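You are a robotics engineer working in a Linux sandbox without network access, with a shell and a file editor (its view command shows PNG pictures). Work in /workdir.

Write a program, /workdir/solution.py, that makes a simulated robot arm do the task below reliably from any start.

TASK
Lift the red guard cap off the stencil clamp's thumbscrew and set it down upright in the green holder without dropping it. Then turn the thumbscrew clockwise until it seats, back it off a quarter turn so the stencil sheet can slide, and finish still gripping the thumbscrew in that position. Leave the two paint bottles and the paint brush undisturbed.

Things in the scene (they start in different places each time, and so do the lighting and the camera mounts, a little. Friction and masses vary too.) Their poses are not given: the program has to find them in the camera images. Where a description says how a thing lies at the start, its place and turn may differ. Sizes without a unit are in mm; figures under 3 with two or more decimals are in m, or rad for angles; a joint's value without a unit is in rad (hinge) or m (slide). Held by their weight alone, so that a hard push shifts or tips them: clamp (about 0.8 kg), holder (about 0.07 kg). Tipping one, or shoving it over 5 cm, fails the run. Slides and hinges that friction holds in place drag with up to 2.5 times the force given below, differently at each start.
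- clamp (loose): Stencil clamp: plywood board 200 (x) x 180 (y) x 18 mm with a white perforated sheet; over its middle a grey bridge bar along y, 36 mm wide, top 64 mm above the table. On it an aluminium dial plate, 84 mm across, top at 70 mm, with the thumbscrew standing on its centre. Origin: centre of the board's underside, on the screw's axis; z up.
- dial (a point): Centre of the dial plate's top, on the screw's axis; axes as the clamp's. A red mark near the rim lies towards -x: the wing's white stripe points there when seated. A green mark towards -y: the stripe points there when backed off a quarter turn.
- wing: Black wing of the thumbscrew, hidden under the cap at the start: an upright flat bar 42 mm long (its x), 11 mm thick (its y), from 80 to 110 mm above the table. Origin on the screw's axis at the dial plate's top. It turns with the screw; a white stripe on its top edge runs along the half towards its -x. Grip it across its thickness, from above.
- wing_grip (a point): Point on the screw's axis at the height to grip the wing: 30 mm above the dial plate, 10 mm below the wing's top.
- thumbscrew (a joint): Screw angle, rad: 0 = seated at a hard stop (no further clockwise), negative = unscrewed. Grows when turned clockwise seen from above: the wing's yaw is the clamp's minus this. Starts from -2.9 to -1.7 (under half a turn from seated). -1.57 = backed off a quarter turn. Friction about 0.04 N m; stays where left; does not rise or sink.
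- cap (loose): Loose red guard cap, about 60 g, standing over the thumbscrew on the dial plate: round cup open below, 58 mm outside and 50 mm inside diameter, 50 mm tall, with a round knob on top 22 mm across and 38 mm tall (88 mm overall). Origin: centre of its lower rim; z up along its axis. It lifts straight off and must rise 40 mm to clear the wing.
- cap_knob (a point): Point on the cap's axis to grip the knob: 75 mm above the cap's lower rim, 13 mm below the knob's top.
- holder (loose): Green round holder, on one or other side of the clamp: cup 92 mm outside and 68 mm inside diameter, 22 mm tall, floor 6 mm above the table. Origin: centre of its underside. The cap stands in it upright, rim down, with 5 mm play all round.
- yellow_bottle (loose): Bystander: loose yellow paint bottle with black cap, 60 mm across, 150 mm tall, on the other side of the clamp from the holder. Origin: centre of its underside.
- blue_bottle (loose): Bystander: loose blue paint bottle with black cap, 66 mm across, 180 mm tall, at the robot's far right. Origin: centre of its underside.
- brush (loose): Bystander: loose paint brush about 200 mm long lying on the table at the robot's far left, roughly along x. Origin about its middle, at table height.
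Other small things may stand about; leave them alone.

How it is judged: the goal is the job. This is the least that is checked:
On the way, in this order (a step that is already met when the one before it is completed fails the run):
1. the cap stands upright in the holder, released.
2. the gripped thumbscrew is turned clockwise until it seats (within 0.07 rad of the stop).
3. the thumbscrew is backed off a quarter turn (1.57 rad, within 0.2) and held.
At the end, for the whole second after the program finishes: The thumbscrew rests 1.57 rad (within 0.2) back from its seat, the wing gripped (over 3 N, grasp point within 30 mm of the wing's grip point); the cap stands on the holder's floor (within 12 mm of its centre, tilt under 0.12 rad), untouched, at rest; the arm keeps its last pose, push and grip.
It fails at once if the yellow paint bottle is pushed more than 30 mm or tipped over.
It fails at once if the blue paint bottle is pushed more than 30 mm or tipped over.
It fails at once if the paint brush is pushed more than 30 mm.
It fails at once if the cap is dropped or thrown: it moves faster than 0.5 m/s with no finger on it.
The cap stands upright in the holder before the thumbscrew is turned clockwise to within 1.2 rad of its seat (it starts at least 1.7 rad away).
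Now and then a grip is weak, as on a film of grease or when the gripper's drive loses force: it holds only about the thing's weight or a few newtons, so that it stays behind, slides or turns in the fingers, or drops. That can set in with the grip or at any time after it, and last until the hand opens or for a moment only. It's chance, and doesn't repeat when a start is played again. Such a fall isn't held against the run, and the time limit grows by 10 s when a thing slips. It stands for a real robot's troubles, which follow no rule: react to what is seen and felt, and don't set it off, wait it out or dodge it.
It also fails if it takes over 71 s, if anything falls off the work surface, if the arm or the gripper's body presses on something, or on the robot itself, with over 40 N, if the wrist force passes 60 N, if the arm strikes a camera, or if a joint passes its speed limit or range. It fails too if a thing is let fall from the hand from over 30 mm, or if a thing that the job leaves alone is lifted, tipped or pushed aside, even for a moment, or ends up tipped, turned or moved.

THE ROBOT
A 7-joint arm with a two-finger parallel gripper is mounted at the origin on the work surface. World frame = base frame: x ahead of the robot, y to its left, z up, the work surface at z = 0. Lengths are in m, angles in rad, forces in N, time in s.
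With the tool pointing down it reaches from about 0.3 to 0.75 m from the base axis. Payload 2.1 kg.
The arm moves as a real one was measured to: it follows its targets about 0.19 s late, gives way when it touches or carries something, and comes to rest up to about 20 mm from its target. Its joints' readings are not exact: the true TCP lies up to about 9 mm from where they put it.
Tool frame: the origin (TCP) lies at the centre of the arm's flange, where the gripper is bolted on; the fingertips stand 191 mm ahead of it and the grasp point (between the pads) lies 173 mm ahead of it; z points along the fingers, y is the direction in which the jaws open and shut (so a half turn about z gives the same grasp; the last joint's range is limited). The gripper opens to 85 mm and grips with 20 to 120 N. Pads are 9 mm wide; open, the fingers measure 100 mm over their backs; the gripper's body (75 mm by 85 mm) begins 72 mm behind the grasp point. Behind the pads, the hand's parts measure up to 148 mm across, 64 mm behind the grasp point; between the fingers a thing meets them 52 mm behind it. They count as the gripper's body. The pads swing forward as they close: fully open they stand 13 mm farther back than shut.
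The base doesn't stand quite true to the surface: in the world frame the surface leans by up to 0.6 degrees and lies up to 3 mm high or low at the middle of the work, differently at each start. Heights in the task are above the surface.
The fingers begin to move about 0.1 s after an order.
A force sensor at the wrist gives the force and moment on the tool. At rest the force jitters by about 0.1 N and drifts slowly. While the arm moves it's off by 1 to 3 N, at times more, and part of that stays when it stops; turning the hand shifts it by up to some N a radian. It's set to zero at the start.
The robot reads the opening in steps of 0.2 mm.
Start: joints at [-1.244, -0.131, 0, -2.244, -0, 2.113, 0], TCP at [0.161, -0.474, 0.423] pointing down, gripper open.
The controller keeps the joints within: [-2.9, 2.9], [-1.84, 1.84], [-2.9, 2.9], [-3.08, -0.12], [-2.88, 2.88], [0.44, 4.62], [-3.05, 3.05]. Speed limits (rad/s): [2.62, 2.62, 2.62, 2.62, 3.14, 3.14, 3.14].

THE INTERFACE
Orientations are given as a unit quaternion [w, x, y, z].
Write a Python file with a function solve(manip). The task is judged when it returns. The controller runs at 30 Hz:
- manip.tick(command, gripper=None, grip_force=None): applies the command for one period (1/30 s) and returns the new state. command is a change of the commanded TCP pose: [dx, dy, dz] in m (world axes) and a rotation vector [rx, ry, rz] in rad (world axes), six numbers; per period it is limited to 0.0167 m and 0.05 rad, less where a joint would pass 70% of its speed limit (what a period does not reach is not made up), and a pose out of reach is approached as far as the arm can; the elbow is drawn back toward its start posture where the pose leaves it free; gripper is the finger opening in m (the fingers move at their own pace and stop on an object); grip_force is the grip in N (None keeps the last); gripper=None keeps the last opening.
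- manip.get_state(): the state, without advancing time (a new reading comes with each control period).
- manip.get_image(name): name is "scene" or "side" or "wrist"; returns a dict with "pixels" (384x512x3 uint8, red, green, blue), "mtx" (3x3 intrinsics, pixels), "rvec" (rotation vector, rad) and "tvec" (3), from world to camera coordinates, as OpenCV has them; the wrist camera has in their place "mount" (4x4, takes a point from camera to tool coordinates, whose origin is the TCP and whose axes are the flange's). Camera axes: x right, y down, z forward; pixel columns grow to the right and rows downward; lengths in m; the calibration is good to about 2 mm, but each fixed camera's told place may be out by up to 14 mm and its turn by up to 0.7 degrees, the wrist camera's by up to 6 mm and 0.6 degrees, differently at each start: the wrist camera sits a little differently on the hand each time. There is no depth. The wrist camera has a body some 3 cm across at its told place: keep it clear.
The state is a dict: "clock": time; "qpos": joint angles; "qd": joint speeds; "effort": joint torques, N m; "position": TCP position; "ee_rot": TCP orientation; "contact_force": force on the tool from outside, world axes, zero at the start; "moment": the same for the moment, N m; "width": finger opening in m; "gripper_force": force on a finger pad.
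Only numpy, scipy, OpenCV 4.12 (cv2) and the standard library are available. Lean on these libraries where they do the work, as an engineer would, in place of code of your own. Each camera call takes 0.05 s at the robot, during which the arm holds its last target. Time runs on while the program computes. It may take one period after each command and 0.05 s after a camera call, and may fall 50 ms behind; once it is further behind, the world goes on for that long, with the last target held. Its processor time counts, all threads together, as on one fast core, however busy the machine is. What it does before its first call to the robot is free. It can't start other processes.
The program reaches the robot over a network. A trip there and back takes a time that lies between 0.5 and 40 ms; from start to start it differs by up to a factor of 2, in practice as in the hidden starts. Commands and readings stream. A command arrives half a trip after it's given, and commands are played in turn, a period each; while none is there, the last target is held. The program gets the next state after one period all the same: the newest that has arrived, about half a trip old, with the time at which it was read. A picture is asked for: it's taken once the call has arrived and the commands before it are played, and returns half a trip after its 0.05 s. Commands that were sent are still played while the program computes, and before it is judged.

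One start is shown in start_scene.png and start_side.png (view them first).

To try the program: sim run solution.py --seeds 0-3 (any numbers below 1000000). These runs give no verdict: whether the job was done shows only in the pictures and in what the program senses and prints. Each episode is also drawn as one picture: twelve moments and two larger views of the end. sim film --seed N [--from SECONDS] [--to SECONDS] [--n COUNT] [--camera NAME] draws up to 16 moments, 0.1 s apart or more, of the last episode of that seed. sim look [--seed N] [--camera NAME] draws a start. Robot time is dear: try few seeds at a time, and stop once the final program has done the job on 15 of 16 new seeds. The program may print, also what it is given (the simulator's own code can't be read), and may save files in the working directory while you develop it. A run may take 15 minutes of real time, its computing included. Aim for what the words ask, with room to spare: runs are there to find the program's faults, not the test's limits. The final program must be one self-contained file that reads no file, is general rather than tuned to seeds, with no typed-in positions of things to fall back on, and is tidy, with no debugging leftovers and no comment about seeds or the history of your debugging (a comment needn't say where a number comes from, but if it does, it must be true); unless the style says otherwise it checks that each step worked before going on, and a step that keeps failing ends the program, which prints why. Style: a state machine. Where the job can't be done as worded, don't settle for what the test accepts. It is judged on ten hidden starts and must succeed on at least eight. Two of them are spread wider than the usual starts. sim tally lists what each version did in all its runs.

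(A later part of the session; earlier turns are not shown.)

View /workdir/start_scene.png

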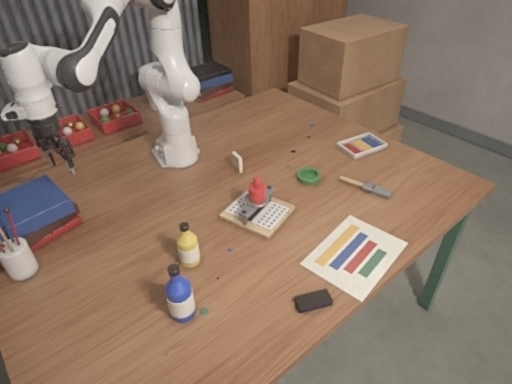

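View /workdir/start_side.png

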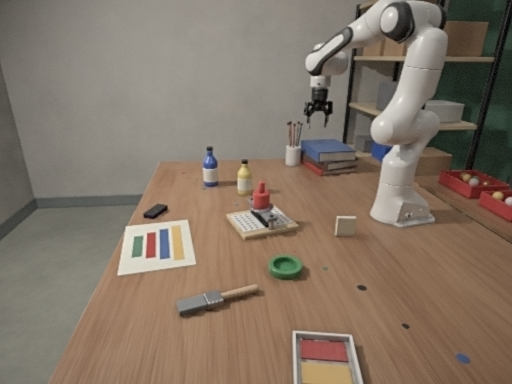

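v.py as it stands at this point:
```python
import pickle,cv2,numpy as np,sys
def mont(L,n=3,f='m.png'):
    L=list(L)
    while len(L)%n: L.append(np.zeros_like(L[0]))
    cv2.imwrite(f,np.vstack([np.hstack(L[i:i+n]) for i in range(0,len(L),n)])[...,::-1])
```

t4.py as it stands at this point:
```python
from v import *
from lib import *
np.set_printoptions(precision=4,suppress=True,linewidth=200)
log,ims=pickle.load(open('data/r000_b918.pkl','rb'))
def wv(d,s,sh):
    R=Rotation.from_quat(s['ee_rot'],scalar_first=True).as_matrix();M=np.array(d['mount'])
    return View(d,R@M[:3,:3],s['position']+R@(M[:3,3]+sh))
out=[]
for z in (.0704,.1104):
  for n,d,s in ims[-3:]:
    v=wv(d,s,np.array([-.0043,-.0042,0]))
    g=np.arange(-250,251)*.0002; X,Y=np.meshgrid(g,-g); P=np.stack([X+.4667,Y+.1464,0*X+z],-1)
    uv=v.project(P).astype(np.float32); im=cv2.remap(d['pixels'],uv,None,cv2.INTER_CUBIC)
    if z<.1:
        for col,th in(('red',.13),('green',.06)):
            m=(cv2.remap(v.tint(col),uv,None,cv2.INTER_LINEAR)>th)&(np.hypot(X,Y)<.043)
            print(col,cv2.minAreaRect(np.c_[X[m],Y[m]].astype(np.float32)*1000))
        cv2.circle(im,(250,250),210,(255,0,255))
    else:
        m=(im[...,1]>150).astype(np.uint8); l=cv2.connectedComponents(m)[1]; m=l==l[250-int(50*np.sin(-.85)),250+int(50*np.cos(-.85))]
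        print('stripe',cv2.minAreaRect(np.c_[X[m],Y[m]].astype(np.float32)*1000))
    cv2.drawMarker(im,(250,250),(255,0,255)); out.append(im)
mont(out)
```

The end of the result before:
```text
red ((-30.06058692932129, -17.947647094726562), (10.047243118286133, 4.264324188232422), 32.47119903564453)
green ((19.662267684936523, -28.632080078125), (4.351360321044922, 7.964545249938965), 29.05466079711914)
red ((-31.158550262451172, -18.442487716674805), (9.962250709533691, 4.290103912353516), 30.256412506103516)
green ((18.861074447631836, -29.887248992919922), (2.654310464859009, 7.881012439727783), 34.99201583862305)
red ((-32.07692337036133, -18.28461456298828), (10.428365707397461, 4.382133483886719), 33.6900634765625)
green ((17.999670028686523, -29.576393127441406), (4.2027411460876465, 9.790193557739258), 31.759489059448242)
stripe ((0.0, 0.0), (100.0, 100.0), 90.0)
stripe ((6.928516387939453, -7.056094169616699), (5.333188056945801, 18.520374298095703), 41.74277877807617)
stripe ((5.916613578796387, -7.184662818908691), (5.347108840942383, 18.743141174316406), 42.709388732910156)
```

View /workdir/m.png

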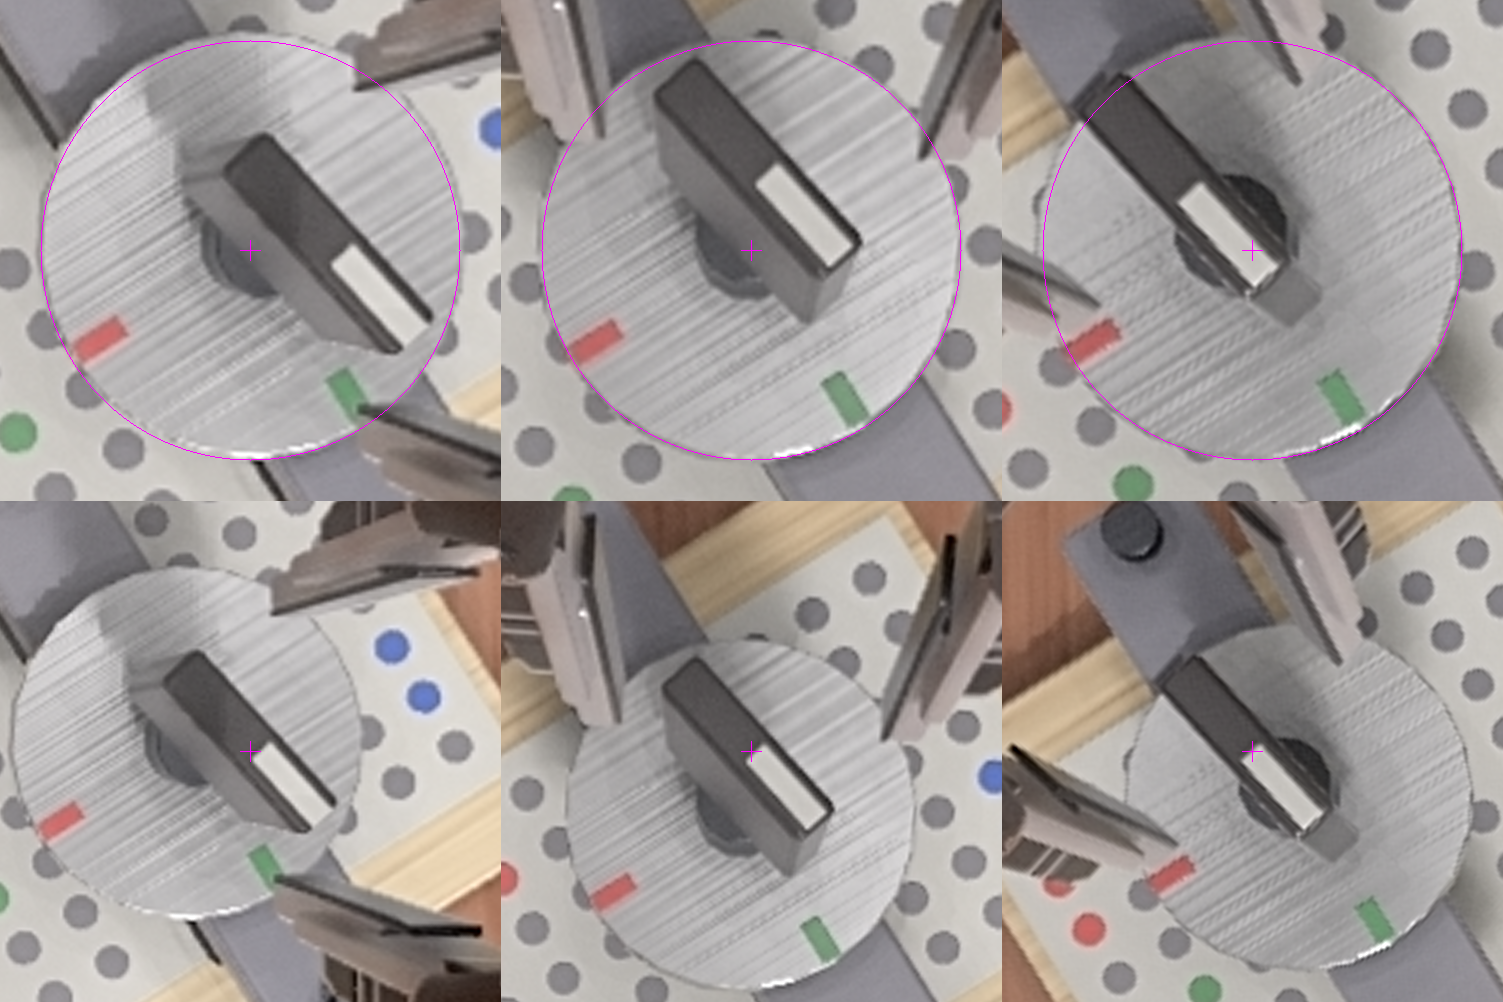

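```bash
cd /workdir; cat > solution.py <<'E'
"""Put the guard cap in its holder, seat the thumbscrew and back it off a quarter turn.

The fixed cameras give rough places. The wrist camera gives exact ones, by fitting the known
outlines of the things to edges in its pictures; its offset on the hand is found by looking at
one thing from two hand yaws. `Job` is the state machine that runs the steps and checks them.
Lengths are in m, angles in rad, forces in N, times in s.
"""
from collections import Counter, deque, namedtuple
from enum import Enum, auto

import cv2
import numpy as np
from scipy.optimize import least_squares
from scipy.spatial.transform import Rotation

# Robot
PERIOD = 1 / 30
LAG = 0.19
GRASP_AHEAD = 0.173             # flange to grasp point
WRIST_RANGE = 2.87              # usable turn of the last joint, either way
REACH = (0.28, 0.78)
HAND_HALF_SIZE = np.array([0.040, 0.074])
TRAVEL_HEIGHT = 0.225           # grasp point height at which the fingers clear the bottles
FULL_OPENING = 0.085

# Things. The cap's place is that of its shoulder, the disc on top of the cup; the holder's is
# the centre of its top rim; the dial's is the centre of its top.
CAP_RADIUS, CUP_HEIGHT = 0.029, 0.050
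KNOB_RADIUS, KNOB_HEIGHT = 0.011, 0.038
KNOB_GRIP = 0.026               # above the shoulder
CAP_LIFT = 0.058
HOLDER_RADIUS, HOLDER_HEIGHT, HOLDER_DEPTH = 0.046, 0.022, 0.016
DIAL_HEIGHT = 0.070
WING_LENGTH, WING_THICKNESS, WING_TOP = 0.042, 0.011, 0.040
WING_GRIP = 0.031               # above the dial
MARK_RADIUS, MARK_SIZE = 0.0357, (0.010, 0.0044)
STRIPE_RADIUS, STRIPE_SIZE = 0.0103, (0.0186, 0.0053)
BOTTLE_RADIUS, BOTTLE_SHOULDER = 0.033, 0.115
QUARTER_TURN = np.pi / 2

CAP_FORCE, CAP_OPENING = 40.0, 0.050
WING_FORCE, WING_OPENING = 60.0, 0.040
SEAT_TORQUE = 0.12
MAX_SETBACKS = 4

UP = np.array([0.0, 0.0, 1.0])
TINT_LEVEL = {"red": 0.18, "green": 0.06, "blue": 0.10}


def wrap(angle):
    return (angle + np.pi) % (2 * np.pi) - np.pi


def heading(yaw):
    """Level unit vector, or vectors, at the given yaw."""
    return np.stack([np.cos(yaw), np.sin(yaw), np.zeros_like(yaw)], axis=-1)


def azimuth(vector):
    return np.arctan2(vector[1], vector[0])


def level_distance(a, b):
    return np.linalg.norm((a - b)[:2])


def at_height(point, height):
    return np.array([point[0], point[1], height])


RING = heading(np.linspace(0, 2 * np.pi, 72, endpoint=False))


# ------------------------------------------------------------------------------------ vision

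class View:
    """A picture with the pose of its camera (`rotation` takes camera to world axes)."""

    def __init__(self, image, rotation, centre):
        self.rgb = np.asarray(image["pixels"], np.float32)
        self.mtx = np.asarray(image["mtx"], float)
        self.rotation, self.centre = rotation, centre

    @classmethod
    def fixed(cls, image):
        rotation = cv2.Rodrigues(np.asarray(image["rvec"], float))[0].T
        return cls(image, rotation, -rotation @ np.asarray(image["tvec"]))

    def project(self, points):
        p = (points - self.centre) @ (self.rotation @ self.mtx.T)
        return p[..., :2] / p[..., 2:]

    def on_plane(self, pixel, height):
        ray = self.rotation @ np.linalg.solve(self.mtx, [*pixel, 1.0])
        return self.centre + ray * (height - self.centre[2]) / ray[2]

    def pixel_size(self, point):
        return (point - self.centre) @ self.rotation[:, 2] / self.mtx[0, 0]

    def tint(self, colour):
        """How strongly each pixel shows the colour, whatever its brightness."""
        r, g, b = cv2.split(self.rgb)
        if colour == "red":
            excess = r - g - np.abs(g - b)
        elif colour == "green":
            excess = g - np.maximum(r, b)
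        else:
            excess = b - np.maximum(r, g)
        return excess / (r + g + b + 30)

    def brightness(self):
        return np.log(cv2.cvtColor(self.rgb, cv2.COLOR_RGB2GRAY) + 30)

    def patches(self, colour, height):
        """(place, area) of each patch of the colour within reach, taken to be at the height."""
        mask = (self.tint(colour) > TINT_LEVEL[colour]).astype(np.uint8)
        _, _, stats, centroids = cv2.connectedComponentsWithStats(mask)
        found = []
        for pixels, centroid in zip(stats[1:, cv2.CC_STAT_AREA], centroids[1:]):
            if pixels >= 20:
                place = self.on_plane(centroid, height)
                size = self.pixel_size(place)
                if size > 0 and place[0] > 0.2 and REACH[0] < np.hypot(*place[:2]) < REACH[1]:
                    found.append((place, pixels * size ** 2))
        return found


def sample(channel, pixels):
    """Interpolate a channel at an (n, m, 2) array of pixel coordinates."""
    return cv2.remap(channel, pixels.astype(np.float32), None, cv2.INTER_LINEAR,
                     borderMode=cv2.BORDER_REPLICATE)


def candidates(views, colour, height, area):
    """Rough places of a thing of this colour and outline area, the best supported first."""
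    seen = [[(place, min(size / area, area / size)) for place, size in view.patches(colour, height)]
            for view in views]

    def support(place):
        return sum(max((match for other, match in patches if level_distance(place, other) < 0.06),
                       default=0.0) for patches in seen)

    places = []
    for place in sorted((p for patches in seen for p, _ in patches), key=support, reverse=True):
        if support(place) > 0.2 and all(level_distance(place, p) > 0.06 for p in places):
            places.append(place)
    return places


def fit_outlines(view, channels, outlines, guess, spread, reaches):
    """Fit a model to the picture's edges.

    `outlines(x)` gives one (points, outward directions) pair for each channel, along which that
    channel should fall going outward. Edges are sought within each of `reaches` (pixels) in
    turn. Returns the fitted x and, for each outline, the share of it that lies on an edge.
    """
    x = guess = np.asarray(guess, float)
    for reach in reaches:
        steps = np.arange(-reach - 1, reach + 1.01, 0.25)
        normals, edges, found = [], [], []
        for channel, (points, outward) in zip(channels, outlines(x)):
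            at = view.project(points)
            normal = view.project(points + 1e-3 * outward) - at
            normal /= np.linalg.norm(normal, axis=1, keepdims=True)
            profile = sample(channel, at[:, None] + steps[:, None] * normal[:, None])
            fall = profile[:, :-8] - profile[:, 8:]
            normals.append(normal)
            edges.append(at + steps[4 + fall.argmax(axis=1), None] * normal)
            found.append(fall.max(axis=1) > 0.05)
        bounds = np.cumsum([len(f) for f in found])[:-1]
        normals, edges, found = np.vstack(normals), np.vstack(edges), np.hstack(found)

        def misses(y):
            points = np.vstack([points for points, _ in outlines(y)])
            return np.sum((view.project(points) - edges) * normals, axis=1)

        x = least_squares(lambda y: np.r_[misses(y)[found], (y - guess) / spread], x,
                          x_scale=spread, loss="cauchy", f_scale=reach / 4, ftol=1e-3,
                          max_nfev=12).x
    return x, [part.mean() for part in np.split(found & (np.abs(misses(x)) < 1.0), bounds)]


def fit_cap(view, guess):
    """Shoulder of an upright cap, and the share of its edge that was seen."""
    place, (share,) = fit_outlines(view, [view.tint("red")],
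                                   lambda p: [(p + CAP_RADIUS * RING, RING)],
                                   guess, np.full(3, 0.02), (12, 4, 2))
    return place, share


def fit_holder(view, guess, height_spread):
    """Place of the holder, and the share of its outline that was seen."""
    wall_seen = RING @ (view.centre - guess) > HOLDER_RADIUS
    outline = HOLDER_RADIUS * RING - HOLDER_HEIGHT * np.outer(wall_seen, UP)
    place, (share,) = fit_outlines(view, [view.tint("green")], lambda p: [(p + outline, RING)],
                                   guess, np.array([0.02, 0.02, height_spread]), (12, 4, 2))
    return place, share


class Screw(namedtuple("Screw", "dial clamp_yaw wing_yaw")):
    @property
    def angle(self):
        """0 when seated, negative when unscrewed."""
        return wrap(self.clamp_yaw - self.wing_yaw + QUARTER_TURN) - QUARTER_TURN


def rectangle(centre, size):
    """Points round a level rectangle, and their outward directions."""
    half_x, half_y = np.array(size) / 2
    points = [(u * half_x, s * half_y, 0) for s in (-1, 1) for u in np.linspace(-0.8, 0.8, 9)]
    points += [(s * half_x, u * half_y, 0) for s in (-1, 1) for u in np.linspace(-0.5, 0.5, 4)]
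    outward = [(0, -1, 0)] * 9 + [(0, 1, 0)] * 9 + [(-1, 0, 0)] * 4 + [(1, 0, 0)] * 4
    return np.array(points) + centre, np.array(outward, float)


MARK = rectangle([-MARK_RADIUS, 0, 0], MARK_SIZE)
STRIPE = rectangle([-STRIPE_RADIUS, 0, WING_TOP], STRIPE_SIZE)
WING = rectangle([0, 0, WING_TOP], (WING_LENGTH, WING_THICKNESS))


def search_screw(view, dial):
    """Coarse search round `dial` for the two marks, then for the wing's stripe."""
    yaws = np.linspace(-np.pi, np.pi, 120, endpoint=False)
    shifts = np.arange(-0.008, 0.0081, 0.002)
    centres = dial + np.array([(x, y, 0) for x in shifts for y in shifts])
    score = 0
    for colour, turn, full in (("red", 0, 0.2), ("green", QUARTER_TURN, 0.1)):
        tint = cv2.GaussianBlur(np.clip(view.tint(colour) / full, 0, 1), None, 1.2)
        for radius in MARK_RADIUS + np.array([-0.0035, 0, 0.0035]):
            score += sample(tint, view.project(centres[:, None] - radius * heading(yaws + turn)))
    best_centre, best_yaw = np.unravel_index(score.argmax(), score.shape)

    tops = centres[best_centre] + WING_TOP * UP + (centres - dial) / 3
    light = view.brightness()
    score = 0
    for radius in (0.005, 0.010, 0.016):
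        along, across = radius * heading(yaws), 0.0045 * heading(yaws + QUARTER_TURN)
        for offset, weight in ((-along, 3), (along, -1), (across - along, -1), (-across - along, -1)):
            score += weight * sample(light, view.project(tops[:, None] + offset))
    return Screw(centres[best_centre], yaws[best_yaw], yaws[score.max(axis=0).argmax()])


def fit_screw(view, guess):
    """The screw, and the shares seen of the red mark, green mark, stripe and wing."""
    def outlines(x):
        parts = []
        for (points, outward), yaw in ((MARK, x[3]), (MARK, x[3] + QUARTER_TURN),
                                       (STRIPE, x[4]), (WING, x[4])):
            turn = cv2.Rodrigues(yaw * UP)[0].T
            parts.append((x[:3] + points @ turn, outward @ turn))
        return parts

    light = view.brightness() / 5
    x, shares = fit_outlines(view, [view.tint("red"), 1.5 * view.tint("green"), light, -light],
                             outlines, np.r_[guess.dial, guess.clamp_yaw, guess.wing_yaw],
                             np.array([0.005, 0.005, 0.002, 0.3, 0.3]), (5, 3, 2))
    return Screw(x[:3], x[3], x[4]), shares


# --------------------------------------------------------------------------------------- arm

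def attitude(yaw, pitch):
    """Hand pointing down, pitched about its jaw axis, then yawed."""
    return Rotation.from_euler("xyz", [np.pi, pitch, yaw])


class Arm:
    """Leads the grasp point along smooth paths and trims out the arm's sag and friction."""

    def __init__(self, manip):
        self.manip = manip
        self.state = manip.get_state()
        self.sent = (np.array(self.state["position"]), self.rotation)
        self.ref = np.r_[self.point, azimuth(self.rotation.apply([1, 0, 0])), 0.0]  # xyz, yaw, pitch
        self.history = deque([np.r_[self.clock, self.ref]], maxlen=12)
        self.trim = np.zeros(6)
        self.velocity = np.zeros(3)
        self.slack = np.zeros(6)            # errors up to this are left untrimmed
        self.opening, self.grip_force = FULL_OPENING, CAP_FORCE
        self.camera_shift = np.zeros(3)     # correction of the wrist camera's place, tool axes

    @property
    def clock(self):
        return self.state["clock"]

    @property
    def rotation(self):
        return Rotation.from_quat(self.state["ee_rot"], scalar_first=True)

    @property
    def point(self):
        return self.state["position"] + self.rotation.apply(GRASP_AHEAD * UP)

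    @property
    def yaw(self):
        jaw_yaw = azimuth(self.rotation.apply([0, 1, 0]))
        return self.ref[3] + wrap(jaw_yaw + QUARTER_TURN - self.ref[3])

    def step(self):
        """Send one period's command towards the reference pose."""
        times, *columns = np.array(self.history).T
        due = [np.interp(self.clock - LAG, times, column) for column in columns]
        point, clock = self.point, self.clock
        error = np.r_[due[:3] - point, (attitude(*due[3:]) * self.rotation.inv()).as_rotvec()]
        error -= np.clip(error, -self.slack, self.slack)
        stuck = np.abs(self.velocity) < 0.001
        unstick = stuck * np.clip(6 * error[:3], -0.008, 0.008)
        self.trim += PERIOD * np.r_[2.5 * error[:3] + unstick, 1.5 * error[3:]]
        lead = self.trim + 0.25 * error
        rotation = Rotation.from_rotvec(lead[3:]) * attitude(*self.ref[3:])
        position = self.ref[:3] + lead[:3] - rotation.apply(GRASP_AHEAD * UP)
        command = np.r_[position - self.sent[0], (rotation * self.sent[1].inv()).as_rotvec()]
        self.state = self.manip.tick(command, self.opening, self.grip_force)
        self.sent = (position, rotation)
        self.history.append(np.r_[self.clock, self.ref])
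        self.velocity = (self.point - point) / max(self.clock - clock, PERIOD)

    def wait(self, duration, until=None):
        """Hold the reference. True if `until` cut the wait short."""
        for _ in range(round(duration / PERIOD)):
            self.step()
            if until and until():
                return True
        return False

    def move(self, point=None, yaw=None, pitch=None, speed=0.35, turn_rate=1.3, steady=False,
             until=None):
        """Move in a straight line, eased unless `steady`. True if `until` cut the move short."""
        start, goal = self.ref.copy(), self.ref.copy()
        for where, value in ((slice(3), point), (3, yaw), (4, pitch)):
            if value is not None:
                goal[where] = value
        distance, turn = np.linalg.norm((goal - start)[:3]), np.linalg.norm((goal - start)[3:])
        duration = max(distance / speed, turn / turn_rate)
        if not steady:
            duration = max(1.5 * duration, np.sqrt(6 * distance), np.sqrt(turn))
        for u in np.linspace(0, 1, int(duration / PERIOD) + 2)[1:]:
            self.ref = start + (goal - start) * (u if steady else u * u * (3 - 2 * u))
            self.step()
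            if until and until():
                return True
        return False

    def settle(self, tolerance, timeout=1.5):
        """Wait until the grasp point rests near its reference."""
        self.wait(LAG)
        self.wait(timeout, lambda: np.linalg.norm(self.ref[:3] - self.point) < tolerance
                  and np.linalg.norm(self.velocity) < 0.004
                  and abs(self.state["qd"][6]) < 0.05)

    def halt(self):
        """Take the height and yaw that the hand has reached as the reference."""
        self.ref[2], self.ref[3] = self.point[2], self.yaw
        self.history.clear()
        self.history.append(np.r_[self.clock, self.ref])

    def touch_sensor(self, limit):
        """A test for whether the upward force on the hand has since grown by `limit`."""
        start = self.state["contact_force"][2]
        return lambda: self.state["contact_force"][2] - start > limit

    def close(self, force):
        self.opening, self.grip_force = 0.0, force
        self.wait(1.0, lambda: self.state["gripper_force"] > 0.8 * force)
        self.wait(0.15)

    def open(self, opening):
        self.opening = opening
        self.wait(1.0, lambda: abs(self.state["width"] - opening) < 0.002)

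    def holds(self, thickness):
        """Whether the fingers press firmly on something of this thickness."""
        return (abs(self.state["width"] - thickness) < 0.004
                and self.state["gripper_force"] > 0.5 * self.grip_force)

    def look(self):
        image = self.manip.get_image("wrist")
        self.state = self.manip.get_state()
        mount, hand = np.asarray(image["mount"]), self.rotation.as_matrix()
        return View(image, hand @ mount[:3, :3],
                    self.state["position"] + hand @ (mount[:3, 3] + self.camera_shift))

    def calibrate(self, first, second):
        """Correct the camera's place from two (place, hand rotation) sightings of one thing.

        Returns the correction in world axes for the second sighting. Sightings from nearly the
        same yaw change little.
        """
        levers = (second[1].as_matrix() - first[1].as_matrix())[:2, :2]
        gap = (first[0] - second[0])[:2]
        shift = np.r_[np.linalg.solve(levers.T @ levers + 0.05 * np.eye(2), levers.T @ gap), 0.0]
        self.camera_shift += shift
        return second[1].apply(shift)


# --------------------------------------------------------------------------------------- job

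class GiveUp(Exception):
    pass


class State(Enum):
    LOCATE = auto()
    SURVEY_HOLDER = auto()
    SURVEY_CAP = auto()
    GRIP_CAP = auto()
    LIFT_CAP = auto()
    CARRY_CAP = auto()
    LOWER_CAP = auto()
    CHECK_CAP = auto()
    FIND_LOST_CAP = auto()
    SURVEY_WING = auto()
    GRIP_WING = auto()
    SEAT = auto()
    BACK_OFF = auto()
    CHECK_HOLD = auto()
    RELEASE_WING = auto()
    DONE = auto()


class Job:
    """The state machine: each state has a method of its name, which returns the next state."""

    def __init__(self, manip):
        self.manip, self.arm = manip, Arm(manip)
        self.state = State.LOCATE
        self.setbacks = Counter()
        self.cap_places, self.holder_places, self.bottles = [], [], []
        self.cap = self.holder = self.dial = self.screw = None
        self.carry_yaw = 0.0
        self.seated = False

    def run(self):
        try:
            while self.state is not State.DONE:
                self.state = getattr(self, self.state.name.lower())()
            print(f"{self.arm.clock:.1f} s: done, thumbscrew held at {self.screw.angle:.2f} rad")
        except GiveUp as reason:
            print(f"{self.arm.clock:.1f} s: giving up in {self.state.name}: {reason}")

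    def setback(self, reason, next_state):
        """Note that the current step failed; give up if it keeps failing."""
        self.setbacks[self.state] += 1
        if self.setbacks[self.state] >= MAX_SETBACKS:
            raise GiveUp(reason)
        print(f"{self.arm.clock:.1f} s: {self.state.name}: {reason}")
        return next_state

    def fixed_views(self):
        return [View.fixed(self.manip.get_image(name)) for name in ("scene", "side")]

    def clear_yaw(self, *places):
        """The hand yaw nearest the present one that keeps the hand clear of the blue bottle."""
        def cost(yaw):
            clearance = 0.05
            for place in places:
                for bottle in self.bottles:
                    offset = np.abs(heading(np.array([yaw, yaw + QUARTER_TURN])) @ (bottle - place))
                    gap = np.linalg.norm(np.maximum(offset - HAND_HALF_SIZE, 0)) - BOTTLE_RADIUS
                    clearance = min(clearance, gap)
            return 0.003 * abs(yaw - self.arm.ref[3]) - clearance

        return min(azimuth(np.mean(places, axis=0)) + np.linspace(-1.7, 1.7, 35), key=cost)

    # The cap

    def locate(self):
        views = self.fixed_views()
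        self.cap_places = candidates(views, "red", DIAL_HEIGHT + 0.035, 0.0032)
        self.holder_places = candidates(views, "green", 0.015, 0.0040)
        self.bottles = candidates(views, "blue", BOTTLE_SHOULDER, 0.0022)[:1]
        if not self.cap_places or not self.holder_places:
            return self.setback("the fixed cameras show no cap or no holder", State.LOCATE)
        return State.SURVEY_HOLDER

    def survey_holder(self):
        arm, guess = self.arm, self.holder_places.pop(0)
        self.carry_yaw = self.clear_yaw(guess, 0.8 * guess + 0.2 * self.cap_places[0])
        arm.move(at_height(guess, TRAVEL_HEIGHT), self.carry_yaw)
        arm.settle(0.01)
        view = arm.look()
        for guess in candidates([view], "green", HOLDER_HEIGHT, 0.0066):
            self.holder, share = fit_holder(view, guess, 0.02)
            if share > 0.6 and abs(self.holder[2] - HOLDER_HEIGHT) < 0.03:
                return State.SURVEY_CAP
        return self.setback("no holder here",
                            State.SURVEY_HOLDER if self.holder_places else State.LOCATE)

    def see_upright_cap(self, height):
        """The shoulder of an upright cap in the wrist camera, expected near `height`, or None."""
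        view = self.arm.look()
        for guess in candidates([view], "red", height, 0.0028)[:2]:
            place, share = fit_cap(view, guess)
            if share > 0.65:
                return place
        return None

    def survey_cap(self):
        """Look at the cap from two yaws, which also places the camera on the hand."""
        arm, place = self.arm, self.cap_places.pop(0)
        shoulder = DIAL_HEIGHT + CUP_HEIGHT
        other_yaw = self.carry_yaw - 1.4 * np.copysign(1, self.carry_yaw - azimuth(place))
        sightings = []
        for yaw in (other_yaw, self.carry_yaw):
            arm.move(at_height(place, shoulder + 0.07), yaw)
            arm.settle(0.004)
            place = self.see_upright_cap(shoulder)
            if place is None:
                arm.move(at_height(arm.ref, TRAVEL_HEIGHT))
                return self.setback("no cap here",
                                    State.SURVEY_CAP if self.cap_places else State.LOCATE)
            sightings.append((place, arm.rotation))
        correction = arm.calibrate(*sightings)
        self.cap, self.holder = place + correction, self.holder + correction
        self.dial = self.cap - CUP_HEIGHT * UP
        print("DBG", arm.clock, "shift", arm.camera_shift, "cap", self.cap, "holder", self.holder, self.bottles, self.carry_yaw)
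        return State.GRIP_CAP

    def grip_cap(self):
        arm = self.arm
        arm.opening = CAP_OPENING
        if level_distance(arm.point, self.cap) > 0.006:
            arm.move(at_height(self.cap, arm.ref[2]))
        if arm.move(self.cap + KNOB_GRIP * UP, speed=0.07, until=arm.touch_sensor(6)):
            return self.setback("the fingers met something", State.FIND_LOST_CAP)
        arm.settle(0.002)
        self.cap, share = fit_cap(arm.look(), self.cap)
        if share < 0.45:
            return self.setback("the cap is not between the fingers", State.FIND_LOST_CAP)
        if np.linalg.norm(self.cap + KNOB_GRIP * UP - arm.point) > 0.0015:
            arm.move(self.cap + KNOB_GRIP * UP)
            arm.settle(0.0012)
        arm.close(CAP_FORCE)
        if not arm.holds(2 * KNOB_RADIUS):
            arm.open(CAP_OPENING)
            return self.setback("weak grip on the knob", State.GRIP_CAP)
        return State.LIFT_CAP

    def cap_in_hand(self):
        """The offset of the held cap's shoulder from the grasp point, or None if it is gone."""
        view = self.arm.look()
        if not self.cap_gone():
            for below in (KNOB_GRIP, KNOB_GRIP + 0.02):
                place, share = fit_cap(view, self.arm.point - below * UP)
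                print("DBG", self.arm.clock, "in hand", place - self.arm.point, share)
                if share > 0.4:
                    return place - self.arm.point
        return None

    def cap_gone(self):
        return self.arm.state["width"] < KNOB_RADIUS

    def lift_cap(self):
        arm = self.arm
        start = arm.ref[:3].copy()
        top = at_height(start, max(self.cap[2], self.dial[2] + CUP_HEIGHT) + KNOB_GRIP + CAP_LIFT)
        weak = arm.move(top, speed=0.12, until=lambda: not arm.holds(2 * KNOB_RADIUS))
        offset = None if weak else self.cap_in_hand()
        if offset is not None and offset[2] > -KNOB_GRIP - 0.008:
            return State.CARRY_CAP
        if not self.cap_gone():
            touched = arm.touch_sensor(4)
            arm.move(start, speed=0.1, until=lambda: touched() or self.cap_gone())
            arm.wait(LAG, touched)
        arm.halt()
        return self.setback("the cap slipped", State.FIND_LOST_CAP)

    def carry_cap(self):
        arm = self.arm
        arm.move(at_height(self.holder, arm.ref[2]), self.carry_yaw, speed=0.3, until=self.cap_gone)
        offset = self.cap_in_hand()
        if offset is not None:
            above = self.holder + (CUP_HEIGHT + 0.015) * UP - offset
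            arm.move(above, speed=0.2, until=self.cap_gone)
        if offset is None or self.cap_gone():
            return self.setback("the cap fell", State.FIND_LOST_CAP)
        return State.LOWER_CAP

    def lower_cap(self):
        """Line the cap up with the holder in one picture, then lower it until it touches."""
        arm = self.arm
        arm.settle(0.003, 0.5)
        offset = self.cap_in_hand()
        if offset is None:
            return self.setback("the cap fell", State.FIND_LOST_CAP)
        holder, share = fit_holder(arm.look(), self.holder, 0.002)
        print("DBG", arm.clock, "holder", holder, share)
        if share > 0.35:
            self.holder = holder
        home = self.holder + (CUP_HEIGHT - HOLDER_DEPTH) * UP - offset
        arm.move(home + (HOLDER_DEPTH + 0.008) * UP)
        arm.settle(0.0015, 1.0)
        touched = arm.touch_sensor(3)
        arm.move(home - 0.015 * UP, speed=0.025, steady=True,
                 until=lambda: touched() or self.cap_gone())
        arm.halt()
        print("DBG", arm.clock, "down", arm.point - home, touched())
        if touched() and arm.point[2] > home[2] + 0.6 * HOLDER_DEPTH:
            arm.move(home + (HOLDER_DEPTH + 0.015) * UP)
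            return self.setback("the cap met the holder's rim", State.LOWER_CAP)
        arm.open(CAP_OPENING)
        return State.CHECK_CAP

    def check_cap(self):
        arm = self.arm
        arm.move(at_height(arm.ref, self.holder[2] + CUP_HEIGHT + KNOB_HEIGHT + 0.03), speed=0.2)
        arm.settle(0.01)
        cap = self.see_upright_cap(self.holder[2] + CUP_HEIGHT - HOLDER_DEPTH)
        holder, share = fit_holder(arm.look(), self.holder, 0.003)
        if share > 0.35:
            self.holder = holder
        print("DBG", arm.clock, "check", None if cap is None else cap - self.holder, share)
        if cap is None or not self.in_holder(cap):
            return self.setback("the cap does not stand in the holder", State.FIND_LOST_CAP)
        arm.move(at_height(arm.ref, TRAVEL_HEIGHT))
        return State.SURVEY_WING

    def in_holder(self, cap):
        return (level_distance(cap, self.holder) < 0.009
                and cap[2] - self.holder[2] < CUP_HEIGHT - HOLDER_DEPTH + 0.007)

    def find_lost_cap(self):
        arm = self.arm
        arm.open(CAP_OPENING)
        arm.move(at_height(arm.ref, TRAVEL_HEIGHT))
        arm.opening = FULL_OPENING
        arm.settle(0.01)
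        views = self.fixed_views()
        for guess in candidates(views + [arm.look()], "red", 0.06, 0.0032)[:2]:
            arm.move(at_height(guess, TRAVEL_HEIGHT))
            arm.settle(0.005)
            for height in (CUP_HEIGHT, DIAL_HEIGHT + CUP_HEIGHT):
                cap = self.see_upright_cap(height)
                if cap is not None:
                    if self.in_holder(cap):
                        return State.SURVEY_WING
                    self.cap = cap
                    arm.move(at_height(cap, TRAVEL_HEIGHT), self.clear_yaw(cap))
                    return State.GRIP_CAP
        return self.setback("no upright cap in sight", State.FIND_LOST_CAP)

    # The thumbscrew

    def see_screw(self):
        """The screw as seen with the wing clear of the fingers, or None."""
        view = self.arm.look()
        screw, (red, green, stripe, wing) = fit_screw(view, search_screw(view, self.dial))
        print("DBG", self.arm.clock, "screw", screw, screw.angle, red, green, stripe, wing)
        return screw if red + green > 0.9 and stripe > 0.5 else None

    def grip_yaw(self, screw):
        """Of the yaws that fit the wing, the one that leaves the wrist most room for the turn."""
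        turn = -QUARTER_TURN - screw.angle if self.seated else -screw.angle
        middle = azimuth(screw.dial) + turn / 2
        yaw = middle + wrap(2 * (screw.wing_yaw - middle)) / 2
        return yaw - np.pi if yaw - azimuth(screw.dial) > WRIST_RANGE else yaw

    def survey_wing(self):
        """Find the wing, turn the hand to it and look again, which refines the camera's place."""
        arm = self.arm
        arm.opening = 0.07
        hover = (WING_TOP + 0.04) * UP
        if level_distance(arm.point, self.dial) > 0.02:
            arm.move(at_height(self.dial, 0.19))
        arm.move(self.dial + hover)
        sightings = []
        for _ in range(2):
            if sightings:
                arm.move(self.dial + hover, self.grip_yaw(self.screw))
            arm.settle(0.003)
            screw = self.see_screw()
            if screw is None:
                arm.move(yaw=arm.ref[3] - 0.6 * np.copysign(1, arm.ref[3] - azimuth(self.dial)))
                return self.setback("the wing or the dial's marks are not seen", State.SURVEY_WING)
            self.screw, self.dial = screw, screw.dial
            sightings.append((screw.dial, arm.rotation))
        self.dial = self.dial + arm.calibrate(*sightings)
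        print("DBG shift", arm.camera_shift, self.dial, arm.ref[3], arm.state["qpos"][6])
        return State.GRIP_WING

    def grip_wing(self):
        arm = self.arm
        arm.opening = WING_OPENING
        yaw = arm.ref[3] + wrap(2 * (self.screw.wing_yaw - arm.ref[3])) / 2
        if arm.move(self.dial + WING_GRIP * UP, yaw, speed=0.07, until=arm.touch_sensor(6)):
            return self.setback("the fingers met something", State.RELEASE_WING)
        arm.settle(0.001)
        arm.slack = np.array([0.001, 0.001, 0.002, 0.02, 0.02, np.inf])
        arm.close(WING_FORCE)
        if not arm.holds(WING_THICKNESS):
            return self.setback("weak grip on the wing", State.RELEASE_WING)
        if not self.read_held_screw():
            return self.setback("the dial's marks are not seen", State.RELEASE_WING)
        return State.BACK_OFF if self.seated else State.SEAT

    def wing_slipped(self):
        return not self.arm.holds(WING_THICKNESS)

    def read_held_screw(self):
        """Update the screw from a picture taken while gripping it. False if it is not seen."""
        view = self.arm.look()
        wing_yaw = self.screw.wing_yaw + self.turned
        screw, (red, green, stripe, wing) = fit_screw(
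            view, Screw(self.dial, self.screw.clamp_yaw, wing_yaw))
        print("DBG", self.arm.clock, "held", screw, screw.angle, red, green, stripe, wing, "hand", wrap(2 * (screw.wing_yaw - self.arm.yaw)) / 2, self.arm.point - screw.dial, self.arm.state["width"])
        if max(red, green) < 0.4:
            return False
        self.screw, self.turned = screw, 0.0
        return True

    turned = 0.0

    def turn(self, angle, **how):
        """Turn the gripped wing clockwise by `angle`. True if cut short."""
        start = self.arm.yaw
        cut_short = self.arm.move(yaw=start - angle, **how)
        self.turned += self.arm.yaw - start
        return cut_short

    def seat(self):
        """Turn briskly to near the seat, then creep on until the stop is felt."""
        arm = self.arm
        start = arm.yaw
        seat_yaw = start + self.screw.angle
        limit = azimuth(self.dial) - WRIST_RANGE
        if seat_yaw - 0.08 < limit:
            arm.move(yaw=start - 0.8, until=self.wing_slipped)
            return State.RELEASE_WING
        torques = deque(maxlen=15)

        def stopped(rise):
            torques.append(arm.state["moment"][2])
            return len(torques) == torques.maxlen and torques[-1] - np.median(torques) > rise

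        if start > seat_yaw + 0.15:
            arm.move(yaw=seat_yaw + 0.15, turn_rate=1.2,
                     until=lambda: self.wing_slipped() or stopped(2.5 * SEAT_TORQUE))
        felt = not self.wing_slipped() and arm.move(
            yaw=seat_yaw - 0.2, turn_rate=0.12, steady=True,
            until=lambda: self.wing_slipped() or stopped(SEAT_TORQUE))
        arm.halt()
        arm.wait(0.1)
        self.turned = arm.yaw - start
        print("DBG", arm.clock, "seat", felt, arm.yaw - seat_yaw, np.round(torques, 2))
        if self.wing_slipped():
            return self.setback("the wing slipped", State.RELEASE_WING)
        if not self.read_held_screw():
            return self.setback("the dial's marks are not seen", State.RELEASE_WING)
        if not felt or self.screw.angle < -0.05:
            return self.setback("the screw has not seated", State.SEAT)
        self.seated = True
        return State.BACK_OFF

    def back_off(self):
        arm = self.arm
        start = arm.yaw
        arm.slack[5] = 0.01
        if not arm.move(yaw=start + self.screw.angle + QUARTER_TURN, turn_rate=1.0,
                        until=self.wing_slipped):
            arm.wait(0.6, self.wing_slipped)
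        self.turned = arm.yaw - start
        if self.wing_slipped():
            return self.setback("the wing slipped", State.RELEASE_WING)
        return State.CHECK_HOLD

    def check_hold(self):
        if not self.read_held_screw():
            return self.setback("the dial's marks are not seen", State.RELEASE_WING)
        if abs(self.screw.angle + QUARTER_TURN) > 0.06:
            return self.setback("the screw is not a quarter turn back", State.BACK_OFF)
        if self.arm.wait(0.2, self.wing_slipped):
            return self.setback("the wing slipped", State.RELEASE_WING)
        return State.DONE

    def release_wing(self):
        arm = self.arm
        arm.halt()
        arm.open(WING_OPENING + 0.015)
        arm.slack = np.zeros(6)
        self.turned = 0.0
        return State.SURVEY_WING


def solve(manip):
    np.set_printoptions(precision=4, suppress=True, linewidth=200, legacy="1.25")  # DBG
    Job(manip).run()
E
cat > t5.py <<'E'
from v import *
from solution import *
import time
np.set_printoptions(precision=4,suppress=True,linewidth=200,legacy='1.25')
log,ims=pickle.load(open('data/r000_b918.pkl','rb'))
def wv(d,s,sh):
    R=Rotation.from_quat(s['ee_rot'],scalar_first=True).as_matrix();M=np.array(d['mount'])
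    return View(d,R@M[:3,:3],s['position']+R@(M[:3,3]+sh))
for n,d,s in ims[-3:]:
  for off in ([0,0,0],[.004,-.003,.003]):
    v=wv(d,s,np.array([-.0043,-.0042,0])); t=time.time()
    g=search_screw(v,np.array([.4667,.1464,.0704])+off); print(g,'\n  ',fit_screw(v,g),time.time()-t)
for f in ('r000_b918','r001_fc31'):
    log,ims=pickle.load(open(f'data/{f}.pkl','rb'));V=[View.fixed(i[1]) for i in ims[:2]]
    print(candidates(V,'red',.105,.0032),candidates(V,'green',.015,.004),candidates(V,'blue',.115,.0022))
E
python3 t5.py
```

```text
Screw(dial=array([0.4667, 0.1484, 0.0704]), clamp_yaw=0.5759586531581284, wing_yaw=2.3038346126325147) 
   (Screw(dial=array([0.4661, 0.1481, 0.0728]), clamp_yaw=0.5712669709480495, wing_yaw=2.333320560676372), [1.0, 0.7307692307692307, 0.6923076923076923, 0.6153846153846154]) 0.02937483787536621
Screw(dial=array([0.4667, 0.1474, 0.0734]), clamp_yaw=0.5759586531581284, wing_yaw=2.356194490192345) 
   (Screw(dial=array([0.4659, 0.1482, 0.0734]), clamp_yaw=0.573552235299046, wing_yaw=2.3292594476654926), [1.0, 0.8076923076923077, 0.6923076923076923, 0.6153846153846154]) 0.02468419075012207
Screw(dial=array([0.4647, 0.1464, 0.0704]), clamp_yaw=0.5759586531581284, wing_yaw=2.3038346126325147) 
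   (Screw(dial=array([0.4662, 0.1466, 0.072 ]), clamp_yaw=0.5582332747811597, wing_yaw=2.326879543837853), [1.0, 0.8076923076923077, 1.0, 0.8076923076923077]) 0.02849102020263672
Screw(dial=array([0.4667, 0.1454, 0.0734]), clamp_yaw=0.5235987755982987, wing_yaw=2.3038346126325147) 
   (Screw(dial=array([0.4662, 0.1463, 0.0726]), clamp_yaw=0.5585112563809062, wing_yaw=2.326943836747119), [1.0, 0.7692307692307693, 1.0, 0.8076923076923077]) 0.020108461380004883
Screw(dial=array([0.4647, 0.1464, 0.0704]), clamp_yaw=0.5759586531581284, wing_yaw=2.3038346126325147) 
   (Screw(dial=array([0.4662, 0.1468, 0.0724]), clamp_yaw=0.5540228197620294, wing_yaw=2.2969000184232344), [0.9230769230769231, 1.0, 1.0, 0.4230769230769231]) 0.024762630462646484
Screw(dial=array([0.4647, 0.1474, 0.0734]), clamp_yaw=0.5759586531581284, wing_yaw=2.146754979953025) 
   (Screw(dial=array([0.4664, 0.1467, 0.0731]), clamp_yaw=0.5540228448628118, wing_yaw=2.297310562046331), [0.9230769230769231, 0.9230769230769231, 1.0, 0.4230769230769231]) 0.022879838943481445
[array([0.4726, 0.1395, 0.105 ]), array([ 0.2671, -0.5594,  0.105 ])] [array([ 0.4678, -0.1648,  0.015 ])] [array([ 0.6054, -0.4075,  0.115 ])]
[array([0.5746, 0.0453, 0.105 ]), array([ 0.2288, -0.5552,  0.105 ]), array([ 0.2319, -0.2382,  0.105 ])] [array([ 0.4777, -0.1866,  0.015 ])] [array([ 0.6213, -0.361 ,  0.115 ]), array([ 0.618 , -0.4246,  0.115 ])]
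```

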